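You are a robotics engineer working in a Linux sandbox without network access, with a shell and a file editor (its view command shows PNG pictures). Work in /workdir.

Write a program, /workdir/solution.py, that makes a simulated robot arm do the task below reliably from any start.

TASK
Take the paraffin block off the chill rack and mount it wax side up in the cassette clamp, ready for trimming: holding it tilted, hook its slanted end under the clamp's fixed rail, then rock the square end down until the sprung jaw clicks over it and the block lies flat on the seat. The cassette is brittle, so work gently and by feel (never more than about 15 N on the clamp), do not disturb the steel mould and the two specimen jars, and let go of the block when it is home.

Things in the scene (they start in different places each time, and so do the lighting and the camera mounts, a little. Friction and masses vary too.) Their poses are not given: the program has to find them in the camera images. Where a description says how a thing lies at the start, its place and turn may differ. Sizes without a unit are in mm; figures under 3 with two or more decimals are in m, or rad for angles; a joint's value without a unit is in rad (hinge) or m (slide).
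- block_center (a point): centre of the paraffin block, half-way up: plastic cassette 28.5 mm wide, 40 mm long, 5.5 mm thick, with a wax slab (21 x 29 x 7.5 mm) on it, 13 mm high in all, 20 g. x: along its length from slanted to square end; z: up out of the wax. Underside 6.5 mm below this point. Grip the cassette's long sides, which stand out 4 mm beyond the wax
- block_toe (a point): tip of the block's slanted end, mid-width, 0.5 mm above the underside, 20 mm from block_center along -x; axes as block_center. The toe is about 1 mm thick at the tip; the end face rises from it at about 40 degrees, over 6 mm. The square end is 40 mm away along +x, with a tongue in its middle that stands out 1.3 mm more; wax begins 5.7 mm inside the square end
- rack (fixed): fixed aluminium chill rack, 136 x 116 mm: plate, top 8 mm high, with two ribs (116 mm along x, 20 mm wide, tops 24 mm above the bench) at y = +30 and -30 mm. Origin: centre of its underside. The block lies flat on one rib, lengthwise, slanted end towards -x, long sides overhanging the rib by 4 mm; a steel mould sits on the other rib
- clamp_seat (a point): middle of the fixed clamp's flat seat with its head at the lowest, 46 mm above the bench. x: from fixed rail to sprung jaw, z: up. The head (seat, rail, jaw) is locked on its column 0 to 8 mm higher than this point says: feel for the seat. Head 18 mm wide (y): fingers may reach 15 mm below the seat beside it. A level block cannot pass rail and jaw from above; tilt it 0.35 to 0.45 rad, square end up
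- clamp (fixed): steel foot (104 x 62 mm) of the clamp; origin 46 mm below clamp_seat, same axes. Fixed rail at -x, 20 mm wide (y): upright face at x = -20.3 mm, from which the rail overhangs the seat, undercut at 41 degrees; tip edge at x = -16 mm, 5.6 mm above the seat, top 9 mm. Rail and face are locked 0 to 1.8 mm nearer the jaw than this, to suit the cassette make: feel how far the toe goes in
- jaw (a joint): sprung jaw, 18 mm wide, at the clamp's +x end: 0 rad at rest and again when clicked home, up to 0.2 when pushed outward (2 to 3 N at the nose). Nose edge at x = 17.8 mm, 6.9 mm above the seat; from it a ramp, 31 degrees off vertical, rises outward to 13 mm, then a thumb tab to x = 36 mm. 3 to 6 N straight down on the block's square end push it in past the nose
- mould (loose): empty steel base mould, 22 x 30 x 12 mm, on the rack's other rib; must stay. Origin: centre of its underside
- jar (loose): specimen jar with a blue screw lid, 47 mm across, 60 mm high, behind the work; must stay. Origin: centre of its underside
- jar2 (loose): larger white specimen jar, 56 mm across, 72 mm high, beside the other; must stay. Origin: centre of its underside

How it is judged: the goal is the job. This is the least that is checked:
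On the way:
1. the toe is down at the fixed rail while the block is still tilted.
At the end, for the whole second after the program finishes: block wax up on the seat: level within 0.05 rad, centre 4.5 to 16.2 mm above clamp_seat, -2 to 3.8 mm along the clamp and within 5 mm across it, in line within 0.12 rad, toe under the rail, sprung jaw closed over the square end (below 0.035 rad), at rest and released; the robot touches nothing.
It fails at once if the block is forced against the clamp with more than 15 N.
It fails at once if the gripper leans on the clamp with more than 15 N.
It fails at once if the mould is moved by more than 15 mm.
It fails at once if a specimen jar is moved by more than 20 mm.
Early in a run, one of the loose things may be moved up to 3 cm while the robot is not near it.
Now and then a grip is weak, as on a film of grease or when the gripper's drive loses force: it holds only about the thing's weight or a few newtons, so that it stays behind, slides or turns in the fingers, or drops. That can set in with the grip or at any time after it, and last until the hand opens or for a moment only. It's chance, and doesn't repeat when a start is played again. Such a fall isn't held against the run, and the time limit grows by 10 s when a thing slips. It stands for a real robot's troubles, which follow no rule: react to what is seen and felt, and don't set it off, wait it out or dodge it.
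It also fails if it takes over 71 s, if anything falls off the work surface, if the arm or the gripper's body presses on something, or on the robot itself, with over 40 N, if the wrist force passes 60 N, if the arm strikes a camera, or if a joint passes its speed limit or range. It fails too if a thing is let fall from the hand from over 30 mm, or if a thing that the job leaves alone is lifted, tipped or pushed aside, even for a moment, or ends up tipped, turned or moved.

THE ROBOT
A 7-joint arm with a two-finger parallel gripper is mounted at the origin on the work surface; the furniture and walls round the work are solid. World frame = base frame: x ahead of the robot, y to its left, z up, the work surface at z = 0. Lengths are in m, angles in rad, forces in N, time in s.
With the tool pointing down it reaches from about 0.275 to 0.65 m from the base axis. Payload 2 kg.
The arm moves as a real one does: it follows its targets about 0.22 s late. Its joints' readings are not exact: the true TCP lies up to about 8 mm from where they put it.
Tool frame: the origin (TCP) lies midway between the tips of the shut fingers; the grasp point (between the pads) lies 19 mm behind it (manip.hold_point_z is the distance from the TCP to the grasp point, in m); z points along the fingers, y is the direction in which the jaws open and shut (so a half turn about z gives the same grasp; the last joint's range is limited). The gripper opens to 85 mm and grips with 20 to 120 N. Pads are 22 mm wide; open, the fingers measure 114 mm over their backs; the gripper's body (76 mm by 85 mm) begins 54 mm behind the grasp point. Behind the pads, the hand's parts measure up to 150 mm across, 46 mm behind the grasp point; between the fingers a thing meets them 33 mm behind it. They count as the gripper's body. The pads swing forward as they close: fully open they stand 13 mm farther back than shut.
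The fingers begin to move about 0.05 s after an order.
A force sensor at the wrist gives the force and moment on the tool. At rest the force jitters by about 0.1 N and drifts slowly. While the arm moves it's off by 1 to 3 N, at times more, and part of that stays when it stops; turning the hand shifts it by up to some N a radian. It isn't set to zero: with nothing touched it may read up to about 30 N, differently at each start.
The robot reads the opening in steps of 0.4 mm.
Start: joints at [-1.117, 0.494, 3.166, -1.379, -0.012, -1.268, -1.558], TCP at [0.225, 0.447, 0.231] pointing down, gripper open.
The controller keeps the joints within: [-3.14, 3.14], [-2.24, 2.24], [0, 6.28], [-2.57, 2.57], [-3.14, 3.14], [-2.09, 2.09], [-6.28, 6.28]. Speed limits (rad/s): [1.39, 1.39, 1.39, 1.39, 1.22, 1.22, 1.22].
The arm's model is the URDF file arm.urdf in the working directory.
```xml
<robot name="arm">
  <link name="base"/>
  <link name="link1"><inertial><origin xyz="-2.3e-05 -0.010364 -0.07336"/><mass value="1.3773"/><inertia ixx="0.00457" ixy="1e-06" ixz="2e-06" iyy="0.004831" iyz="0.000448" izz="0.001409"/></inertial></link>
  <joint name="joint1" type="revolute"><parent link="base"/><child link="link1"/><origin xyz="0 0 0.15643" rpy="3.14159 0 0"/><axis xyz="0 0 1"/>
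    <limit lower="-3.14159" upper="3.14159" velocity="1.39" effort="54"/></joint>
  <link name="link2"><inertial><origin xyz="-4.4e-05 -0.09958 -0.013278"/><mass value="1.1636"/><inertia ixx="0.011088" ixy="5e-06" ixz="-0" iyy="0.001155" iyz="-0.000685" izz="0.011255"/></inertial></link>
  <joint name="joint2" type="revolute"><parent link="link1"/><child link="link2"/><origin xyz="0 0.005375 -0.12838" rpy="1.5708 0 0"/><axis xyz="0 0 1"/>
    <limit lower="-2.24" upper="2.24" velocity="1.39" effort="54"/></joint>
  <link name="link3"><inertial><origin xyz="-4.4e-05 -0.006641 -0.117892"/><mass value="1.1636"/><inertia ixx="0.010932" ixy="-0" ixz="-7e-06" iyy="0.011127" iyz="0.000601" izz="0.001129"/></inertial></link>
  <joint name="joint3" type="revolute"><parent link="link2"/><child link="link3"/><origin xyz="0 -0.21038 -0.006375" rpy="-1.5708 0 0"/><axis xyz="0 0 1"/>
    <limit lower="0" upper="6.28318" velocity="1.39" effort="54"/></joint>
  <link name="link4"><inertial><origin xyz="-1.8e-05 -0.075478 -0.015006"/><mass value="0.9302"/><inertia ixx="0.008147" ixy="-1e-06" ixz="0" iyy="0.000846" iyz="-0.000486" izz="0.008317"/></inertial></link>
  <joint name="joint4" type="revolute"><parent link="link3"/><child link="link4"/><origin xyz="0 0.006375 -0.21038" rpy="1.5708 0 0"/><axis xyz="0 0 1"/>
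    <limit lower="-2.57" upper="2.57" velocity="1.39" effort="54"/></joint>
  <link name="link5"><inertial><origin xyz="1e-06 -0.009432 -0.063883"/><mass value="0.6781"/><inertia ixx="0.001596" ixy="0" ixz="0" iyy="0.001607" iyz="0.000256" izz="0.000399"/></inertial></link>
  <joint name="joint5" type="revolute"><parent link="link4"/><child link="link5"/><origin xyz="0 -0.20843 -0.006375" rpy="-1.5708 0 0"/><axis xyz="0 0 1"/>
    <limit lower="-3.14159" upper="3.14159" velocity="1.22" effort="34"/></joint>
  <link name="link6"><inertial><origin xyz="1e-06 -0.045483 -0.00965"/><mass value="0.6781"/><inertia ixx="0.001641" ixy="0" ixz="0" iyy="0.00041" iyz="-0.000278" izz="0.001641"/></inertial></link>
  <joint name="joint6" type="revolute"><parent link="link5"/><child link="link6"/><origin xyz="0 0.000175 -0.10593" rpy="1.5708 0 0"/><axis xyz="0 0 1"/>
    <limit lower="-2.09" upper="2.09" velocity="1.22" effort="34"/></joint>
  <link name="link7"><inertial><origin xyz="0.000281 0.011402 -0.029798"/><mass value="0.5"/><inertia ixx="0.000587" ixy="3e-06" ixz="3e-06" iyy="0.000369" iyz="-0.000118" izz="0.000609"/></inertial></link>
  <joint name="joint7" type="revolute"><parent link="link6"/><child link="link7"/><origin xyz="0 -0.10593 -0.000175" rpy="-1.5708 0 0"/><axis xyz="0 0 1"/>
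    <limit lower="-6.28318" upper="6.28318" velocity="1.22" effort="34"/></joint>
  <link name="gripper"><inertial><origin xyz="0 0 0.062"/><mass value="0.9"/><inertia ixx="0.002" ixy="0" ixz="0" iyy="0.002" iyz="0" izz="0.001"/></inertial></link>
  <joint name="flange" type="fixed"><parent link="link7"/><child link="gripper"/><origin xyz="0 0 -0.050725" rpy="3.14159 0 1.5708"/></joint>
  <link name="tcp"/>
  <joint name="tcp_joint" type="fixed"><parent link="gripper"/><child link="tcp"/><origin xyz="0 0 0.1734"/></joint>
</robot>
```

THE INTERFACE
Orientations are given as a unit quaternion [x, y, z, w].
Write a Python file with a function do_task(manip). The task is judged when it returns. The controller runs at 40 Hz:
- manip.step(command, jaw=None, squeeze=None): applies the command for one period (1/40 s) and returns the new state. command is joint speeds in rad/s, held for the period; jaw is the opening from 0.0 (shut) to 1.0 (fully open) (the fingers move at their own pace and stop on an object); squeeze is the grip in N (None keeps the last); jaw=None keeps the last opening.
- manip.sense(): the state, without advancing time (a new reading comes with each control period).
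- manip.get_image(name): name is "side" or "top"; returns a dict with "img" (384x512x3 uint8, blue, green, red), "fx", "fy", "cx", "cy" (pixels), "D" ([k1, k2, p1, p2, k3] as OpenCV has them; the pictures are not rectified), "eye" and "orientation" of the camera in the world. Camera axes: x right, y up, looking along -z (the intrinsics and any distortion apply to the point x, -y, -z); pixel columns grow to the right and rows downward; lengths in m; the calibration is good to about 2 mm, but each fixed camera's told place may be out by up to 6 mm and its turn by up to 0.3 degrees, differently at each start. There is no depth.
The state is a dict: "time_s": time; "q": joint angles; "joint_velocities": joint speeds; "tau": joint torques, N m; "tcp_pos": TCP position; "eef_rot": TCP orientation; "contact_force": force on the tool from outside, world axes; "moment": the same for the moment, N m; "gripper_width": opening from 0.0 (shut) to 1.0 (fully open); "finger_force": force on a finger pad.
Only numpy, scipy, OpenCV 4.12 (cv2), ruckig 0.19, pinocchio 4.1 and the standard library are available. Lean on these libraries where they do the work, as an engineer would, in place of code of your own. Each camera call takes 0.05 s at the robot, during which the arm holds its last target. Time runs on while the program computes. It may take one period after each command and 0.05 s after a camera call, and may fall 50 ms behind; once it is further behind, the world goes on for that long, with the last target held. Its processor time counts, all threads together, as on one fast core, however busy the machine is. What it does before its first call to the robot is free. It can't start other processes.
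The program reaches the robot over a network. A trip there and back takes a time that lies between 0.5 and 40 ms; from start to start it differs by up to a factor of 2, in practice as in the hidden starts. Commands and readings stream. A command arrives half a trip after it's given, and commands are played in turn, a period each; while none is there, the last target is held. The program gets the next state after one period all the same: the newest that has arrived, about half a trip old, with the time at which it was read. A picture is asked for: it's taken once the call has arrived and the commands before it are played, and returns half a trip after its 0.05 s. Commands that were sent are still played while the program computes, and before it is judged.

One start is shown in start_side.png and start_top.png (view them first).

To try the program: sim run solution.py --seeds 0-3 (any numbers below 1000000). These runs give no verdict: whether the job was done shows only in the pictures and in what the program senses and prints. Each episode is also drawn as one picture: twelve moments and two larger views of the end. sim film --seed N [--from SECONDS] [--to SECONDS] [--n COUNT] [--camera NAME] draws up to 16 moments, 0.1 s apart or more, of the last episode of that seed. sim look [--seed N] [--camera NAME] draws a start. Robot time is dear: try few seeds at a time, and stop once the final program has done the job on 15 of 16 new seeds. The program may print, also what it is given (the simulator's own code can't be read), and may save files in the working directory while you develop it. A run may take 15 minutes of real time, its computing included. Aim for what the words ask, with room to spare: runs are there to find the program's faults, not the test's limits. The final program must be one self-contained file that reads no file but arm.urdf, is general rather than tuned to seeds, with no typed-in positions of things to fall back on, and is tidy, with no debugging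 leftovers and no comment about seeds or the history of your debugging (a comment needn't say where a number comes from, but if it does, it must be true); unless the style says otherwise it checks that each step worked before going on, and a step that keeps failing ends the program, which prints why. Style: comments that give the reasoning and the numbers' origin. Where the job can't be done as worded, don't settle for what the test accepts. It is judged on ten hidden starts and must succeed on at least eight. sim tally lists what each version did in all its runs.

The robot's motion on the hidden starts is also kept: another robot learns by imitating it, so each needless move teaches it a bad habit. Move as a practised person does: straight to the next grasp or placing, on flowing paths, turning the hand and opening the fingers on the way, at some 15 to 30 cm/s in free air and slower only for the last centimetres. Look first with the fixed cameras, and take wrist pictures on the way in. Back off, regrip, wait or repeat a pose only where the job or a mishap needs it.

```bash
cd /workdir; ls -la; cat arm.urdf | head -5; sim --help; nproc
```

View /workdir/start_side.png

View /workdir/start_top.png

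```text
total 572
drwxr-xr-x  3 agent agent   4096 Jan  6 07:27 .
drwxr-xr-x 23 root  root    4096 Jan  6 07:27 ..
-rw-r--r--  1 agent agent   3555 Jan  1  1970 arm.urdf
drwxr-xr-x  2 agent agent   4096 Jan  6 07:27 pics
-rw-r--r--  1 agent agent 281487 Jan  1  1970 start_side.png
-rw-r--r--  1 agent agent 283042 Jan  1  1970 start_top.png
<robot name="arm">
  <link name="base"/>
  <link name="link1"><inertial><origin xyz="-2.3e-05 -0.010364 -0.07336"/><mass value="1.3773"/><inertia ixx="0.00457" ixy="1e-06" ixz="2e-06" iyy="0.004831" iyz="0.000448" izz="0.001409"/></inertial></link>
  <joint name="joint1" type="revolute"><parent link="base"/><child link="link1"/><origin xyz="0 0 0.15643" rpy="3.14159 0 0"/><axis xyz="0 0 1"/>
    <limit lower="-3.14159" upper="3.14159" velocity="1.39" effort="54"/></joint>
usage: sim [-h] {run,look,film,tally} ...

positional arguments:
  {run,look,film,tally}

options:
  -h, --help            show this help message and exit
4
```

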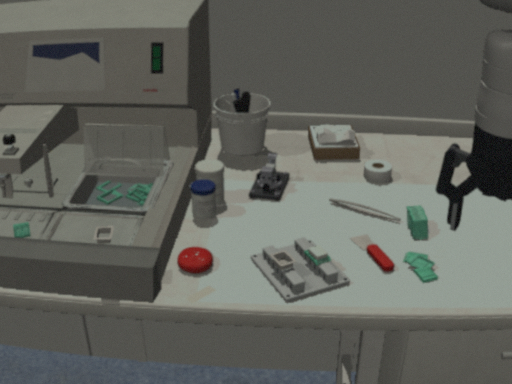

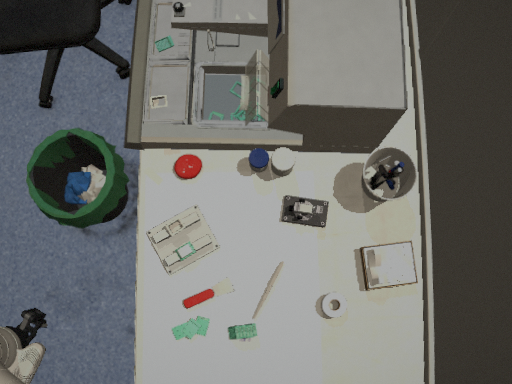

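```bash
cd /workdir; for c in run look film tally; do sim $c --help; done; ls pics; python3 -c "import cv2,ruckig,pinocchio,scipy,numpy;print(cv2.__version__,scipy.__version__,numpy.__version__)"; python3 -c "import matplotlib; print(matplotlib.__version__)"; python3 -c "import mujoco"; which sim; python3 --version
```

```text
usage: sim run [-h] [--seeds SEEDS] [--film] program

positional arguments:
  program

options:
  -h, --help     show this help message and exit
  --seeds SEEDS
  --film
usage: sim look [-h] [--seed SEED] [--camera CAMERA]

options:
  -h, --help       show this help message and exit
  --seed SEED
  --camera CAMERA
usage: sim film [-h] [--seed SEED] [--from START] [--to STOP] [--n N]
                [--camera CAMERA]

options:
  -h, --help       show this help message and exit
  --seed SEED
  --from START
  --to STOP
  --n N
  --camera CAMERA
usage: sim tally [-h] [program]

positional arguments:
  program

options:
  -h, --help  show this help message and exit
4.12.0 1.16.1 2.3.5
/bin/sim
Python 3.13.15
Traceback (most recent call last):
  File "<string>", line 1, in <module>
    import matplotlib; print(matplotlib.__version__)
    ^^^^^^^^^^^^^^^^^
ModuleNotFoundError: No module named 'matplotlib'
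```

```bash
cd /workdir; python3 -m pip list 2>/dev/null | head -60; sim look --seed 1; ls -la pics
```

```text
picture: /workdir/pics/look_1.png
total 280
drwxr-xr-x 2 agent agent   4096 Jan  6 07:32 .
drwxr-xr-x 3 agent agent   4096 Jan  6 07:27 ..
-rw-r--r-- 1 agent agent 277868 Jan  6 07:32 look_1.png
```

View /workdir/pics/look_1.png

```bash
cd /workdir; mkdir -p dev data; cat > dev/grab.py <<'E'
import numpy as np, pickle, time, os
def do_task(manip):
    s=manip.sense()
    out={'s':s,'hp':manip.hold_point_z}
    for n in ('top','side'):
        out[n]=[manip.get_image(n) for _ in range(3)]
    k=len([f for f in os.listdir('data') if f.startswith('g')])
    tag='%.4f'%out['top'][0]['eye'][0]+'%.4f'%out['top'][0]['eye'][1]
    pickle.dump(out,open('data/g_%s.pkl'%tag,'wb'))
    print(tag, s, manip.hold_point_z)
    for n in ('top','side'):
        print({k:v for k,v in out[n][0].items() if k!='img'})
E
sim run dev/grab.py --seeds 0-3; ls data pics
```

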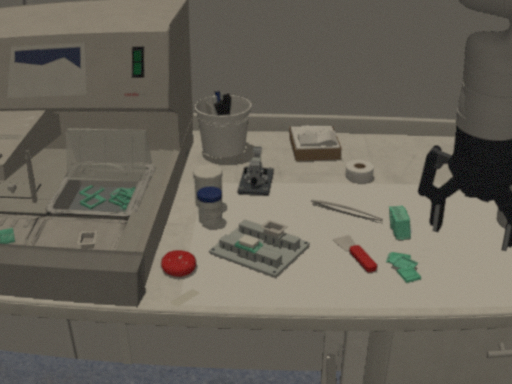

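```text
seed 0: ran (1.6 s)
  peaks (forces smoothed over 0.04 s; joint_speed as a share of its limit): {'wrist_N': 0.02, 'joint_speed': 0.0}
  printed:
    0.31070.0343 {'time_s': 0.0, 'q': array([-1.1173021 ,  0.49450085,  3.16590425, -1.3789977 , -0.0121017 ,
           -1.26830431, -1.5580959 ]), 'joint_velocities': array([-4.80093139e-04, -1.19109333e-04, -7.91376254e-04,  2.77355752e-04,
            5.11465818e-04,  1.16300680e-03, -2.29791184e-05]), 'tau': array([-3.72117937e-03, -1.81849080e+01, -9.38096318e-02,  8.54783848e+00,
           -1.16740914e-02,  5.57658358e-02,  3.66616639e-03]), 'tcp_pos': array([0.22455536, 0.44670941, 0.23129562]), 'eef_rot': array([ 8.51216097e-01,  5.24815353e-01, -3.20876771e-05,  1.06212890e-05]), 'contact_force': array([ 3.07477834,  5.71083998, -9.55296968]), 'moment': array([ 0.12658307, -0.17482975, -0.06715033]), 'finger_force': 0.0, 'gripper_width': 0.9990983606557376} 0.0187
    {'fx': 578.9526606705726, 'fy': 578.9526606705726, 'cx': 261.6621834686238, 'cy': 208.68919572425, 'D': array([-0.21838881,  0.        ,  0.        ,  0.        ,  0.        ]), 'eye': array([0.31074282, 0.03431435, 1.35218205]), 'orientation': array([ 0.06387577, -0.0653495 , -0.70316063,  0.70513435])}
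    {'fx': 741.9352687870014, 'fy': 741.9352687870014, 'cx': 247.93526577682212, 'cy': 192.8175796307079, 'D': array([-0.46905468,  0.        ,  0.        ,  0.        ,  0.        ]), 'eye': array([0.43854778, 1.17551629, 0.68473822]), 'orientation': array([-0.02373196,  0.51430827,  0.85682405, -0.02786294])}
seed 1: ran (1.6 s)
  peaks (forces smoothed over 0.04 s; joint_speed as a share of its limit): {'wrist_N': 0.02, 'joint_speed': 0.0}
  printed:
    0.31050.0236 {'time_s': 0.0, 'q': array([-1.11729952,  0.49450322,  3.16590066, -1.37900026, -0.01210097,
           -1.26829748, -1.558101  ]), 'joint_velocities': array([-0.00038905,  0.0001121 ,  0.00039642,  0.00081595,  0.00058962,
            0.00069044,  0.00015539]), 'tau': array([-3.19953787e-03, -1.81810265e+01, -9.19436493e-02,  8.55245898e+00,
           -8.21649324e-03,  5.72566069e-02,  3.60539242e-03]), 'tcp_pos': array([0.22455569, 0.44671036, 0.23129368]), 'eef_rot': array([ 8.51217233e-01,  5.24813512e-01, -3.15364634e-05,  9.74142190e-06]), 'contact_force': array([ 0.79549197, -5.58611197, -2.46718837]), 'moment': array([-0.0517854 ,  0.01023258, -0.07028314]), 'finger_force': 0.0, 'gripper_width': 0.9990983606557376} 0.0187
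    {'fx': 578.9526606705726, 'fy': 578.9526606705726, 'cx': 261.6621834686238, 'cy': 208.68919572425, 'D': array([-0.21838881,  0.        ,  0.        ,  0.        ,  0.        ]), 'eye': array([0.31051905, 0.02362375, 1.3476983 ]), 'orientation': array([-0.05415917,  0.05781679,  0.71147648, -0.69823007])}
    {'fx': 741.9352687870014, 'fy': 741.9352687870014, 'cx': 247.93526577682212, 'cy': 192.8175796307079, 'D': array([-0.46905468,  0.        ,  0.        ,  0.        ,  0.        ]), 'eye': array([0.45613009, 1.18050789, 0.70794078]), 'orientation': array([-0.01730925,  0.50694176,  0.86151594, -0.02237703])}
seed 2: ran (1.6 s)
  peaks (forces smoothed over 0.04 s; joint_speed as a share of its limit): {'wrist_N': 0.02, 'joint_speed': 0.0}
  printed:
    0.29680.0161 {'time_s': 0.0, 'q': array([-1.11729605,  0.4945033 ,  3.16590232, -1.37899794, -0.01210377,
           -1.26829541, -1.55809928]), 'joint_velocities': array([ 5.30577642e-04,  3.60500134e-04,  9.73275697e-05, -1.76521091e-04,
            5.12760447e-04,  3.72770484e-04, -3.70625735e-05]), 'tau': array([-3.79120326e-03, -1.81845893e+01, -9.77448701e-02,  8.54779614e+00,
           -1.06107109e-02,  5.60292682e-02, -5.32298358e-04]), 'tcp_pos': array([0.22455792, 0.44671114, 0.23129433]), 'eef_rot': array([ 8.51218288e-01,  5.24811799e-01, -3.01676118e-05,  7.81446133e-06]), 'contact_force': array([-0.23167132, -2.01207024, -8.23583758]), 'moment': array([ 0.08729902,  0.11186743, -0.03222825]), 'finger_force': 0.0, 'gripper_width': 0.9990983606557376} 0.0187
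    {'fx': 578.9526606705726, 'fy': 578.9526606705726, 'cx': 261.6621834686238, 'cy': 208.68919572425, 'D': array([-0.21838881,  0.        ,  0.        ,  0.        ,  0.        ]), 'eye': array([0.29679097, 0.01609919, 1.37656727]), 'orientation': array([-0.06485931,  0.06104511,  0.71469102, -0.693746  ])}
    {'fx': 741.9352687870014, 'fy': 741.9352687870014, 'cx': 247.93526577682212, 'cy': 192.8175796307079, 'D': array([-0.46905468,  0.        ,  0.        ,  0.        ,  0.        ]), 'eye': array([0.46120916, 1.17545524, 0.70302786]), 'orientation': array([-0.02713721,  0.50687909,  0.86124915, -0.02422933])}
seed 3: ran (1.61 s)
  peaks (forces smoothed over 0.04 s; joint_speed as a share of its limit): {'wrist_N': 0.02, 'joint_speed': 0.0}
  printed:
    0.31200.0157 {'time_s': 0.0, 'q': array([-1.11729855,  0.49450284,  3.16589974, -1.37899823, -0.01209749,
           -1.26829884, -1.55809846]), 'joint_velocities': array([ 2.05602009e-04,  4.83372746e-04, -3.98631567e-04, -3.15659988e-05,
            2.11135093e-04, -1.60940991e-04, -1.18251160e-04]), 'tau': array([ 1.49539260e-04, -1.81829318e+01, -9.57183775e-02,  8.54425135e+00,
           -1.07116230e-02,  5.82821930e-02,  4.41547977e-03]), 'tcp_pos': array([0.2245569 , 0.44671021, 0.23129448]), 'eef_rot': array([ 8.51216333e-01,  5.24814971e-01, -3.03547587e-05,  1.07021394e-05]), 'contact_force': array([2.73866001, 0.08814603, 0.44943363]), 'moment': array([-0.00021033, -0.04320849, -0.02586837]), 'finger_force': 0.0, 'gripper_width': 0.9990983606557376} 0.0187
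    {'fx': 578.9526606705726, 'fy': 578.9526606705726, 'cx': 261.6621834686238, 'cy': 208.68919572425, 'D': array([-0.21838881,  0.        ,  0.        ,  0.        ,  0.        ]), 'eye': array([0.31204128, 0.01567306, 1.37148418]), 'orientation': array([-0.05982113,  0.05713957,  0.70915897, -0.70017859])}
    {'fx': 741.9352687870014, 'fy': 741.9352687870014, 'cx': 247.93526577682212, 'cy': 192.8175796307079, 'D': array([-0.46905468,  0.        ,  0.        ,  0.        ,  0.        ]), 'eye': array([0.43816177, 1.17299851, 0.69972436]), 'orientation': array([-0.01599776,  0.50535963,  0.86127385, -0.05062676])}
4 run
data:
g_0.29680.0161.pkl
g_0.31050.0236.pkl
g_0.31070.0343.pkl
g_0.31200.0157.pkl

pics:
look_1.png
```

```bash
cd /workdir; cat > dev/common.py <<'E'
import numpy as np, cv2, pickle, glob
from scipy.spatial.transform import Rotation as Rot
def proj(c,P):
    R=Rot.from_quat(c['orientation']).as_matrix()
    p=(np.asarray(P)-c['eye'])@R
    x=p[...,0]/-p[...,2]; y=-p[...,1]/-p[...,2]
    r2=x*x+y*y; f=1+c['D'][0]*r2
    return np.stack([c['fx']*x*f+c['cx'],c['fy']*y*f+c['cy']],-1)
E
cat > dev/v1.py <<'E'
import sys; sys.path.insert(0,'dev')
from common import *
rows=[]
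for i,f in enumerate(sorted(glob.glob('data/g_*'))):
    d=pickle.load(open(f,'rb'))
    t=np.mean([x['img'] for x in d['top']],0).astype(np.uint8); s=np.mean([x['img'] for x in d['side']],0).astype(np.uint8)
    print(np.std(d['top'][0]['img'].astype(float)-d['top'][1]['img'])/1.41,np.std(d['side'][0]['img'].astype(float)-d['side'][1]['img'])/1.41)
    a=cv2.resize(t[140:300,135:345],None,fx=4.5,fy=4.5,interpolation=cv2.INTER_CUBIC)
    b=cv2.resize(s[145:305,170:380],None,fx=4.5,fy=4.5,interpolation=cv2.INTER_CUBIC)
    rows.append(np.hstack([a,b]))
cv2.imwrite('pics/a.png',np.vstack(rows[:2]));cv2.imwrite('pics/b.png',np.vstack(rows[2:]))
E
python3 dev/v1.py
```

View /workdir/pics/a.png

View /workdir/pics/b.png

```text
1.4841475026663695 1.7323942152732335
1.522021035354362 1.813203542693835
1.4376558817725564 1.839525329693921
1.5141339940151408 1.9044854916692031
```

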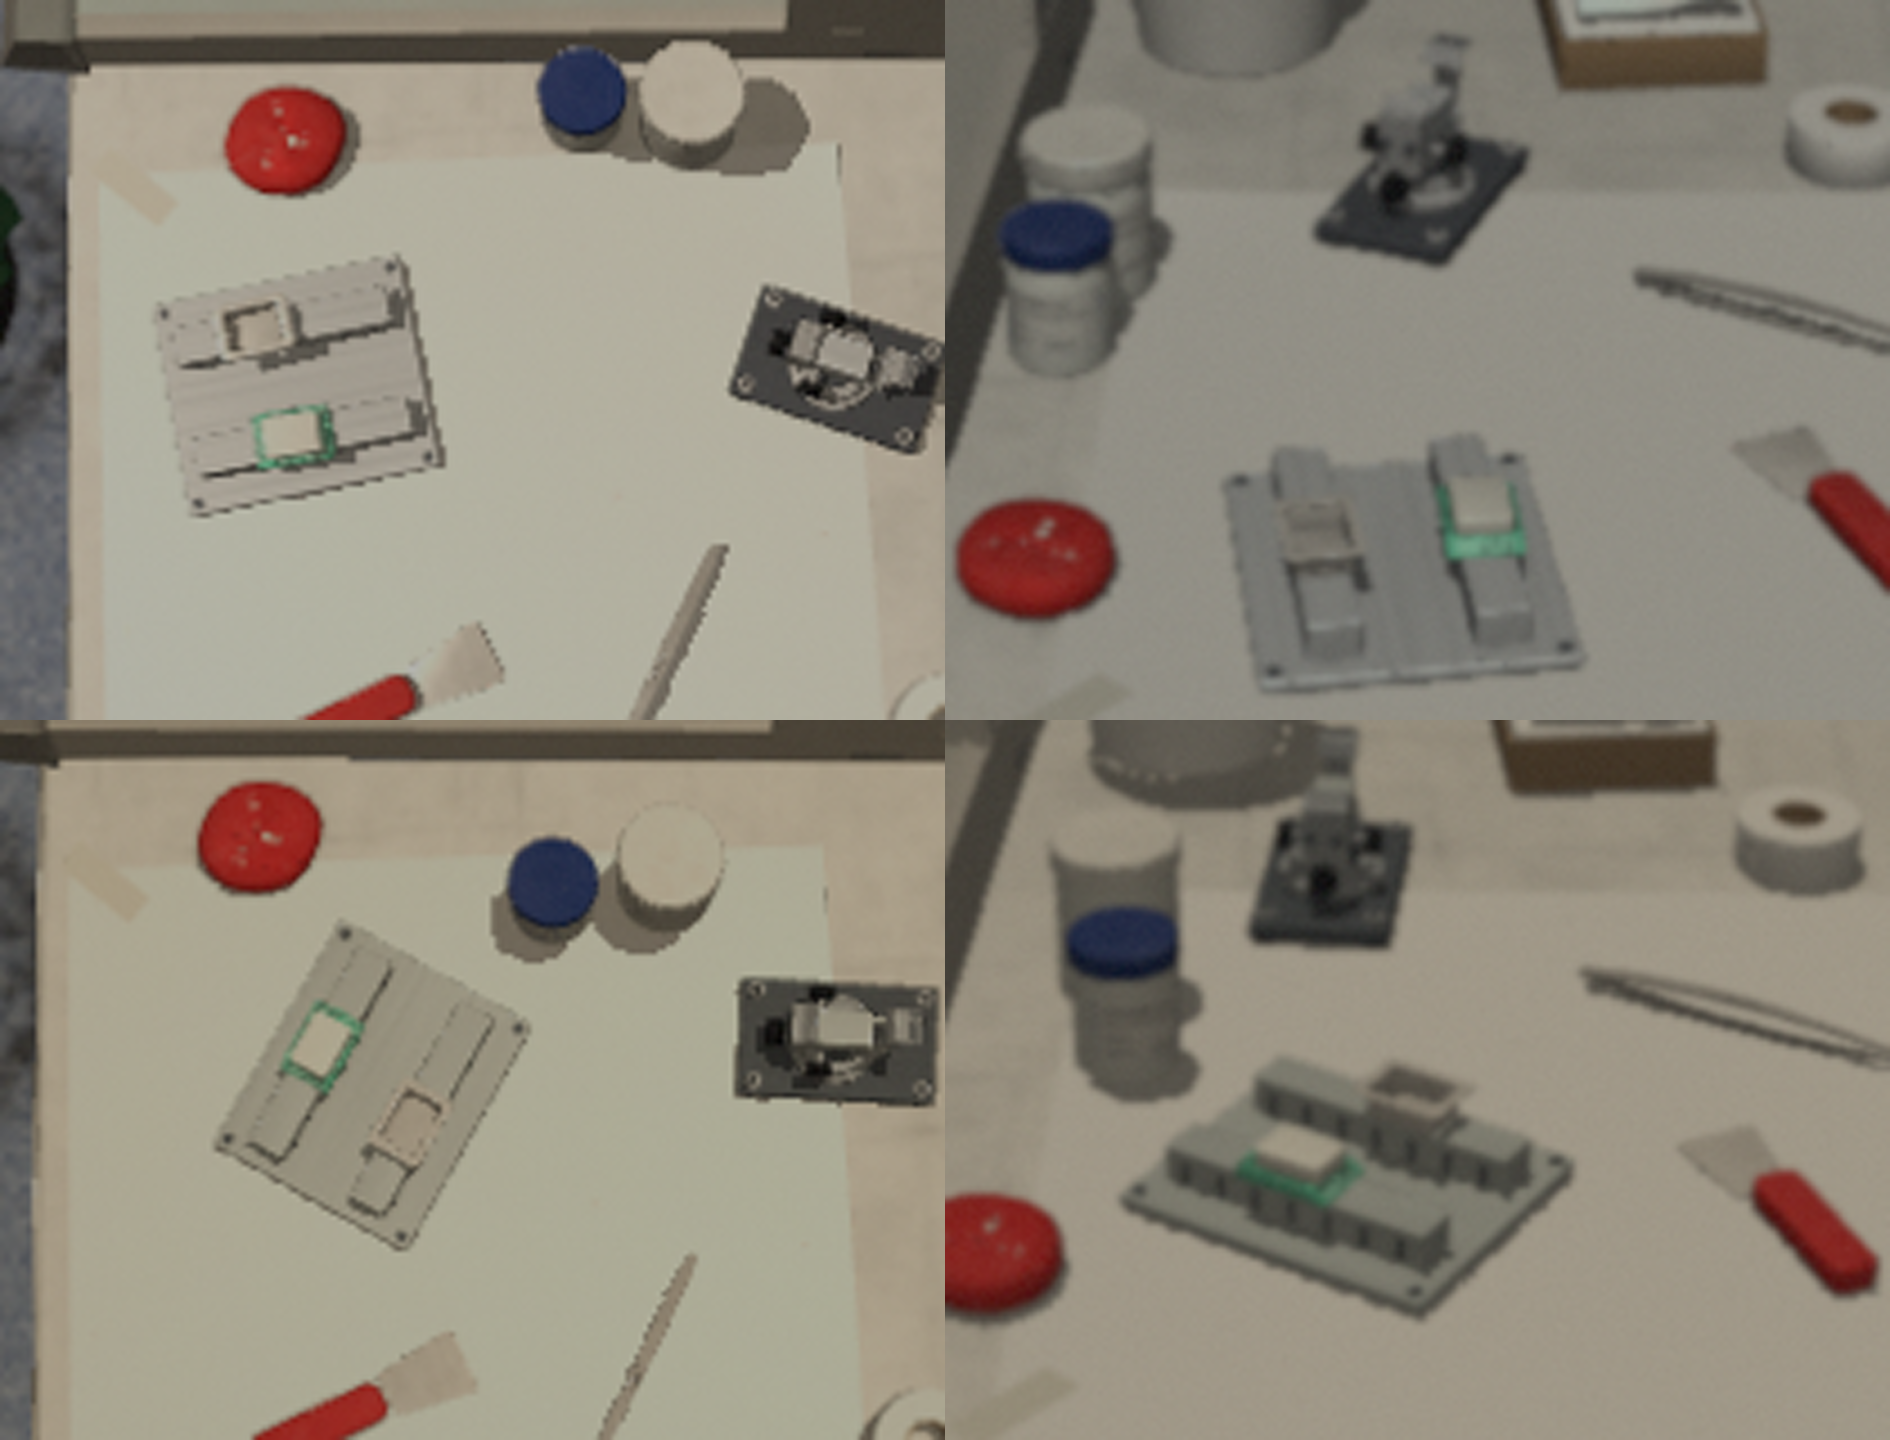

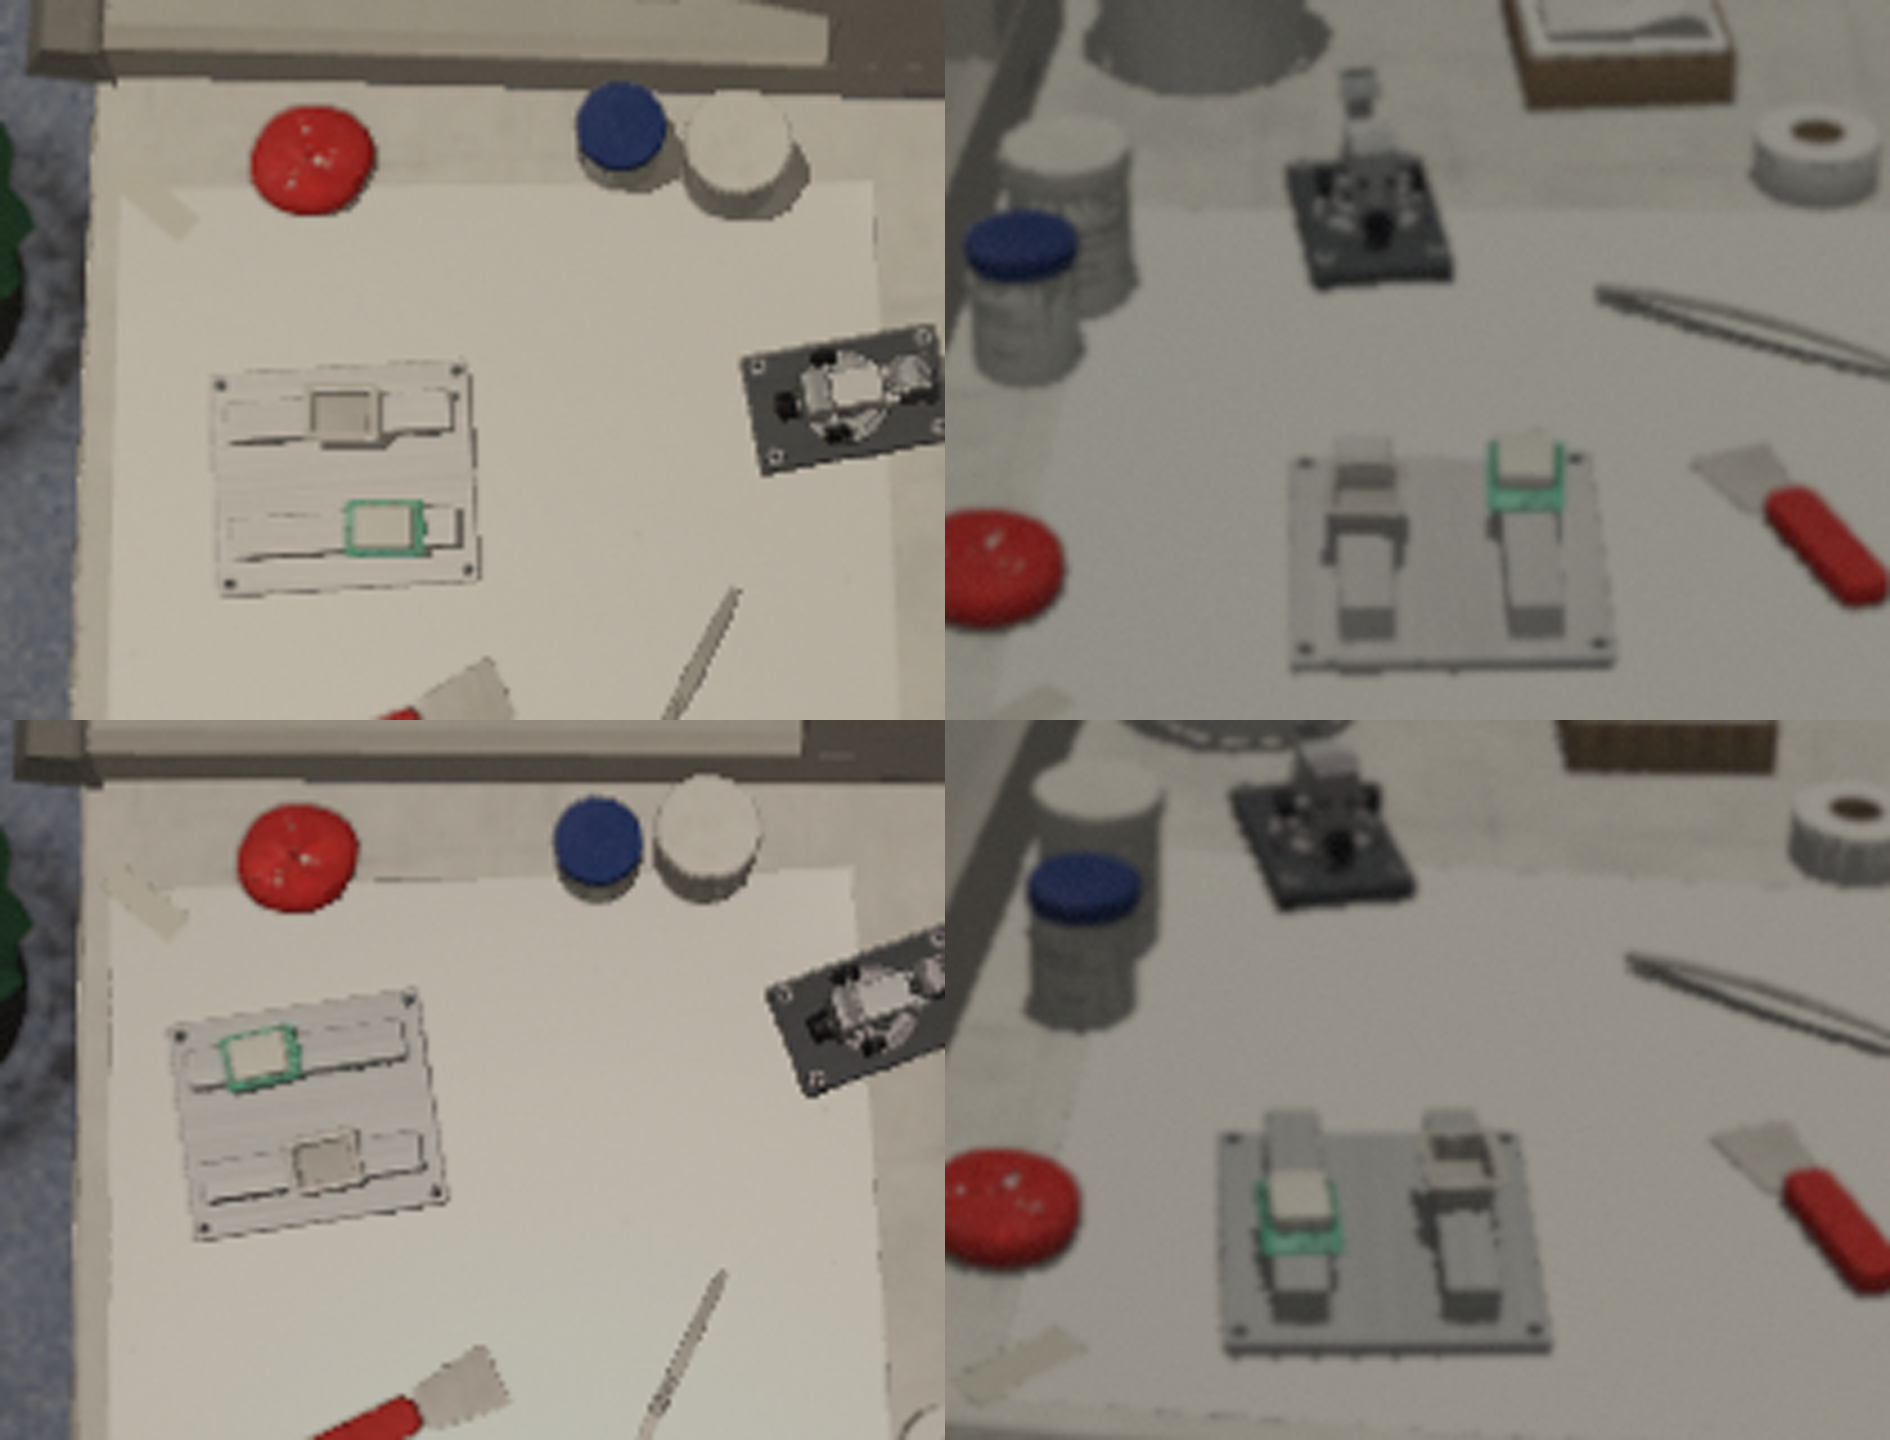

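```bash
cd /workdir; mkdir -p looks; for s in $(seq 4 33); do sim look --seed $s --camera top >/dev/null; mv pics/look_$s*.png looks/top_$s.png; done; python3 - <<'E'
import cv2,numpy as np
ims=[cv2.imread(f'looks/top_{s}.png') for s in range(4,34)]
print(ims[0].shape)
t=[cv2.resize(i[130:310,125:365],None,fx=1.4,fy=1.4,interpolation=cv2.INTER_CUBIC) for i in ims]
cv2.imwrite('pics/a.png',np.vstack([np.hstack(t[i*5:i*5+5]) for i in range(6)]))
E
```

View /workdir/pics/a.png

```text
mv: cannot stat 'pics/look_4*.png': No such file or directory
mv: cannot stat 'pics/look_5*.png': No such file or directory
mv: cannot stat 'pics/look_6*.png': No such file or directory
mv: cannot stat 'pics/look_7*.png': No such file or directory
mv: cannot stat 'pics/look_8*.png': No such file or directory
mv: cannot stat 'pics/look_9*.png': No such file or directory
mv: cannot stat 'pics/look_10*.png': No such file or directory
mv: cannot stat 'pics/look_11*.png': No such file or directory
mv: cannot stat 'pics/look_12*.png': No such file or directory
mv: cannot stat 'pics/look_13*.png': No such file or directory
mv: cannot stat 'pics/look_14*.png': No such file or directory
mv: cannot stat 'pics/look_15*.png': No such file or directory
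mv: cannot stat 'pics/look_16*.png': No such file or directory
mv: cannot stat 'pics/look_17*.png': No such file or directory
mv: cannot stat 'pics/look_18*.png': No such file or directory
mv: cannot stat 'pics/look_19*.png': No such file or directory
mv: cannot stat 'pics/look_20*.png': No such file or directory
mv: cannot stat 'pics/look_21*.png': No such file or directory
mv: cannot stat 'pics/look_22*.png': No such file or directory
mv: cannot stat 'pics/look_23*.png': No such file or directory
mv: cannot stat 'pics/look_24*.png': No such file or directory
mv: cannot stat 'pics/look_25*.png': No such file or directory
mv: cannot stat 'pics/look_26*.png': No such file or directory
mv: cannot stat 'pics/look_27*.png': No such file or directory
mv: cannot stat 'pics/look_28*.png': No such file or directory
mv: cannot stat 'pics/look_29*.png': No such file or directory
mv: cannot stat 'pics/look_30*.png': No such file or directory
mv: cannot stat 'pics/look_31*.png': No such file or directory
mv: cannot stat 'pics/look_32*.png': No such file or directory
mv: cannot stat 'pics/look_33*.png': No such file or directory
[ WARN:0@0.017] global loadsave.cpp:275 findDecoder imread_('looks/top_4.png'): can't open/read file: check file path/integrity
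[ WARN:0@0.017] global loadsave.cpp:275 findDecoder imread_('looks/top_5.png'): can't open/read file: check file path/integrity
[ WARN:0@0.017] global loadsave.cpp:275 findDecoder imread_('looks/top_6.png'): can't open/read file: check file path/integrity
[ WARN:0@0.017] global loadsave.cpp:275 findDecoder imread_('looks/top_7.png'): can't open/read file: check file path/integrity
[ WARN:0@0.017] global loadsave.cpp:275 findDecoder imread_('looks/top_8.png'): can't open/read file: check file path/integrity
[ WARN:0@0.017] global loadsave.cpp:275 findDecoder imread_('looks/top_9.png'): can't open/read file: check file path/integrity
[ WARN:0@0.017] global loadsave.cpp:275 findDecoder imread_('looks/top_10.png'): can't open/read file: check file path/integrity
[ WARN:0@0.017] global loadsave.cpp:275 findDecoder imread_('looks/top_11.png'): can't open/read file: check file path/integrity
[ WARN:0@0.017] global loadsave.cpp:275 findDecoder imread_('looks/top_12.png'): can't open/read file: check file path/integrity
[ WARN:0@0.017] global loadsave.cpp:275 findDecoder imread_('looks/top_13.png'): can't open/read file: check file path/integrity
[ WARN:0@0.017] global loadsave.cpp:275 findDecoder imread_('looks/top_14.png'): can't open/read file: check file path/integrity
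[ WARN:0@0.017] global loadsave.cpp:275 findDecoder imread_('looks/top_15.png'): can't open/read file: check file path/integrity
[ WARN:0@0.017] global loadsave.cpp:275 findDecoder imread_('looks/top_16.png'): can't open/read file: check file path/integrity
[ WARN:0@0.017] global loadsave.cpp:275 findDecoder imread_('looks/top_17.png'): can't open/read file: check file path/integrity
[ WARN:0@0.017] global loadsave.cpp:275 findDecoder imread_('looks/top_18.png'): can't open/read file: check file path/integrity
[ WARN:0@0.017] global loadsave.cpp:275 findDecoder imread_('looks/top_19.png'): can't open/read file: check file path/integrity
[ WARN:0@0.017] global loadsave.cpp:275 findDecoder imread_('looks/top_20.png'): can't open/read file: check file path/integrity
[ WARN:0@0.017] global loadsave.cpp:275 findDecoder imread_('looks/top_21.png'): can't open/read file: check file path/integrity
[ WARN:0@0.018] global loadsave.cpp:275 findDecoder imread_('looks/top_22.png'): can't open/read file: check file path/integrity
[ WARN:0@0.018] global loadsave.cpp:275 findDecoder imread_('looks/top_23.png'): can't open/read file: check file path/integrity
[ WARN:0@0.018] global loadsave.cpp:275 findDecoder imread_('looks/top_24.png'): can't open/read file: check file path/integrity
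[ WARN:0@0.018] global loadsave.cpp:275 findDecoder imread_('looks/top_25.png'): can't open/read file: check file path/integrity
[ WARN:0@0.018] global loadsave.cpp:275 findDecoder imread_('looks/top_26.png'): can't open/read file: check file path/integrity
[ WARN:0@0.018] global loadsave.cpp:275 findDecoder imread_('looks/top_27.png'): can't open/read file: check file path/integrity
[ WARN:0@0.018] global loadsave.cpp:275 findDecoder imread_('looks/top_28.png'): can't open/read file: check file path/integrity
[ WARN:0@0.018] global loadsave.cpp:275 findDecoder imread_('looks/top_29.png'): can't open/read file: check file path/integrity
[ WARN:0@0.018] global loadsave.cpp:275 findDecoder imread_('looks/top_30.png'): can't open/read file: check file path/integrity
[ WARN:0@0.018] global loadsave.cpp:275 findDecoder imread_('looks/top_31.png'): can't open/read file: check file path/integrity
[ WARN:0@0.018] global loadsave.cpp:275 findDecoder imread_('looks/top_32.png'): can't open/read file: check file path/integrity
[ WARN:0@0.018] global loadsave.cpp:275 findDecoder imread_('looks/top_33.png'): can't open/read file: check file path/integrity
Traceback (most recent call last):
  File "<stdin>", line 3, in <module>
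AttributeError: 'NoneType' object has no attribute 'shape'
```

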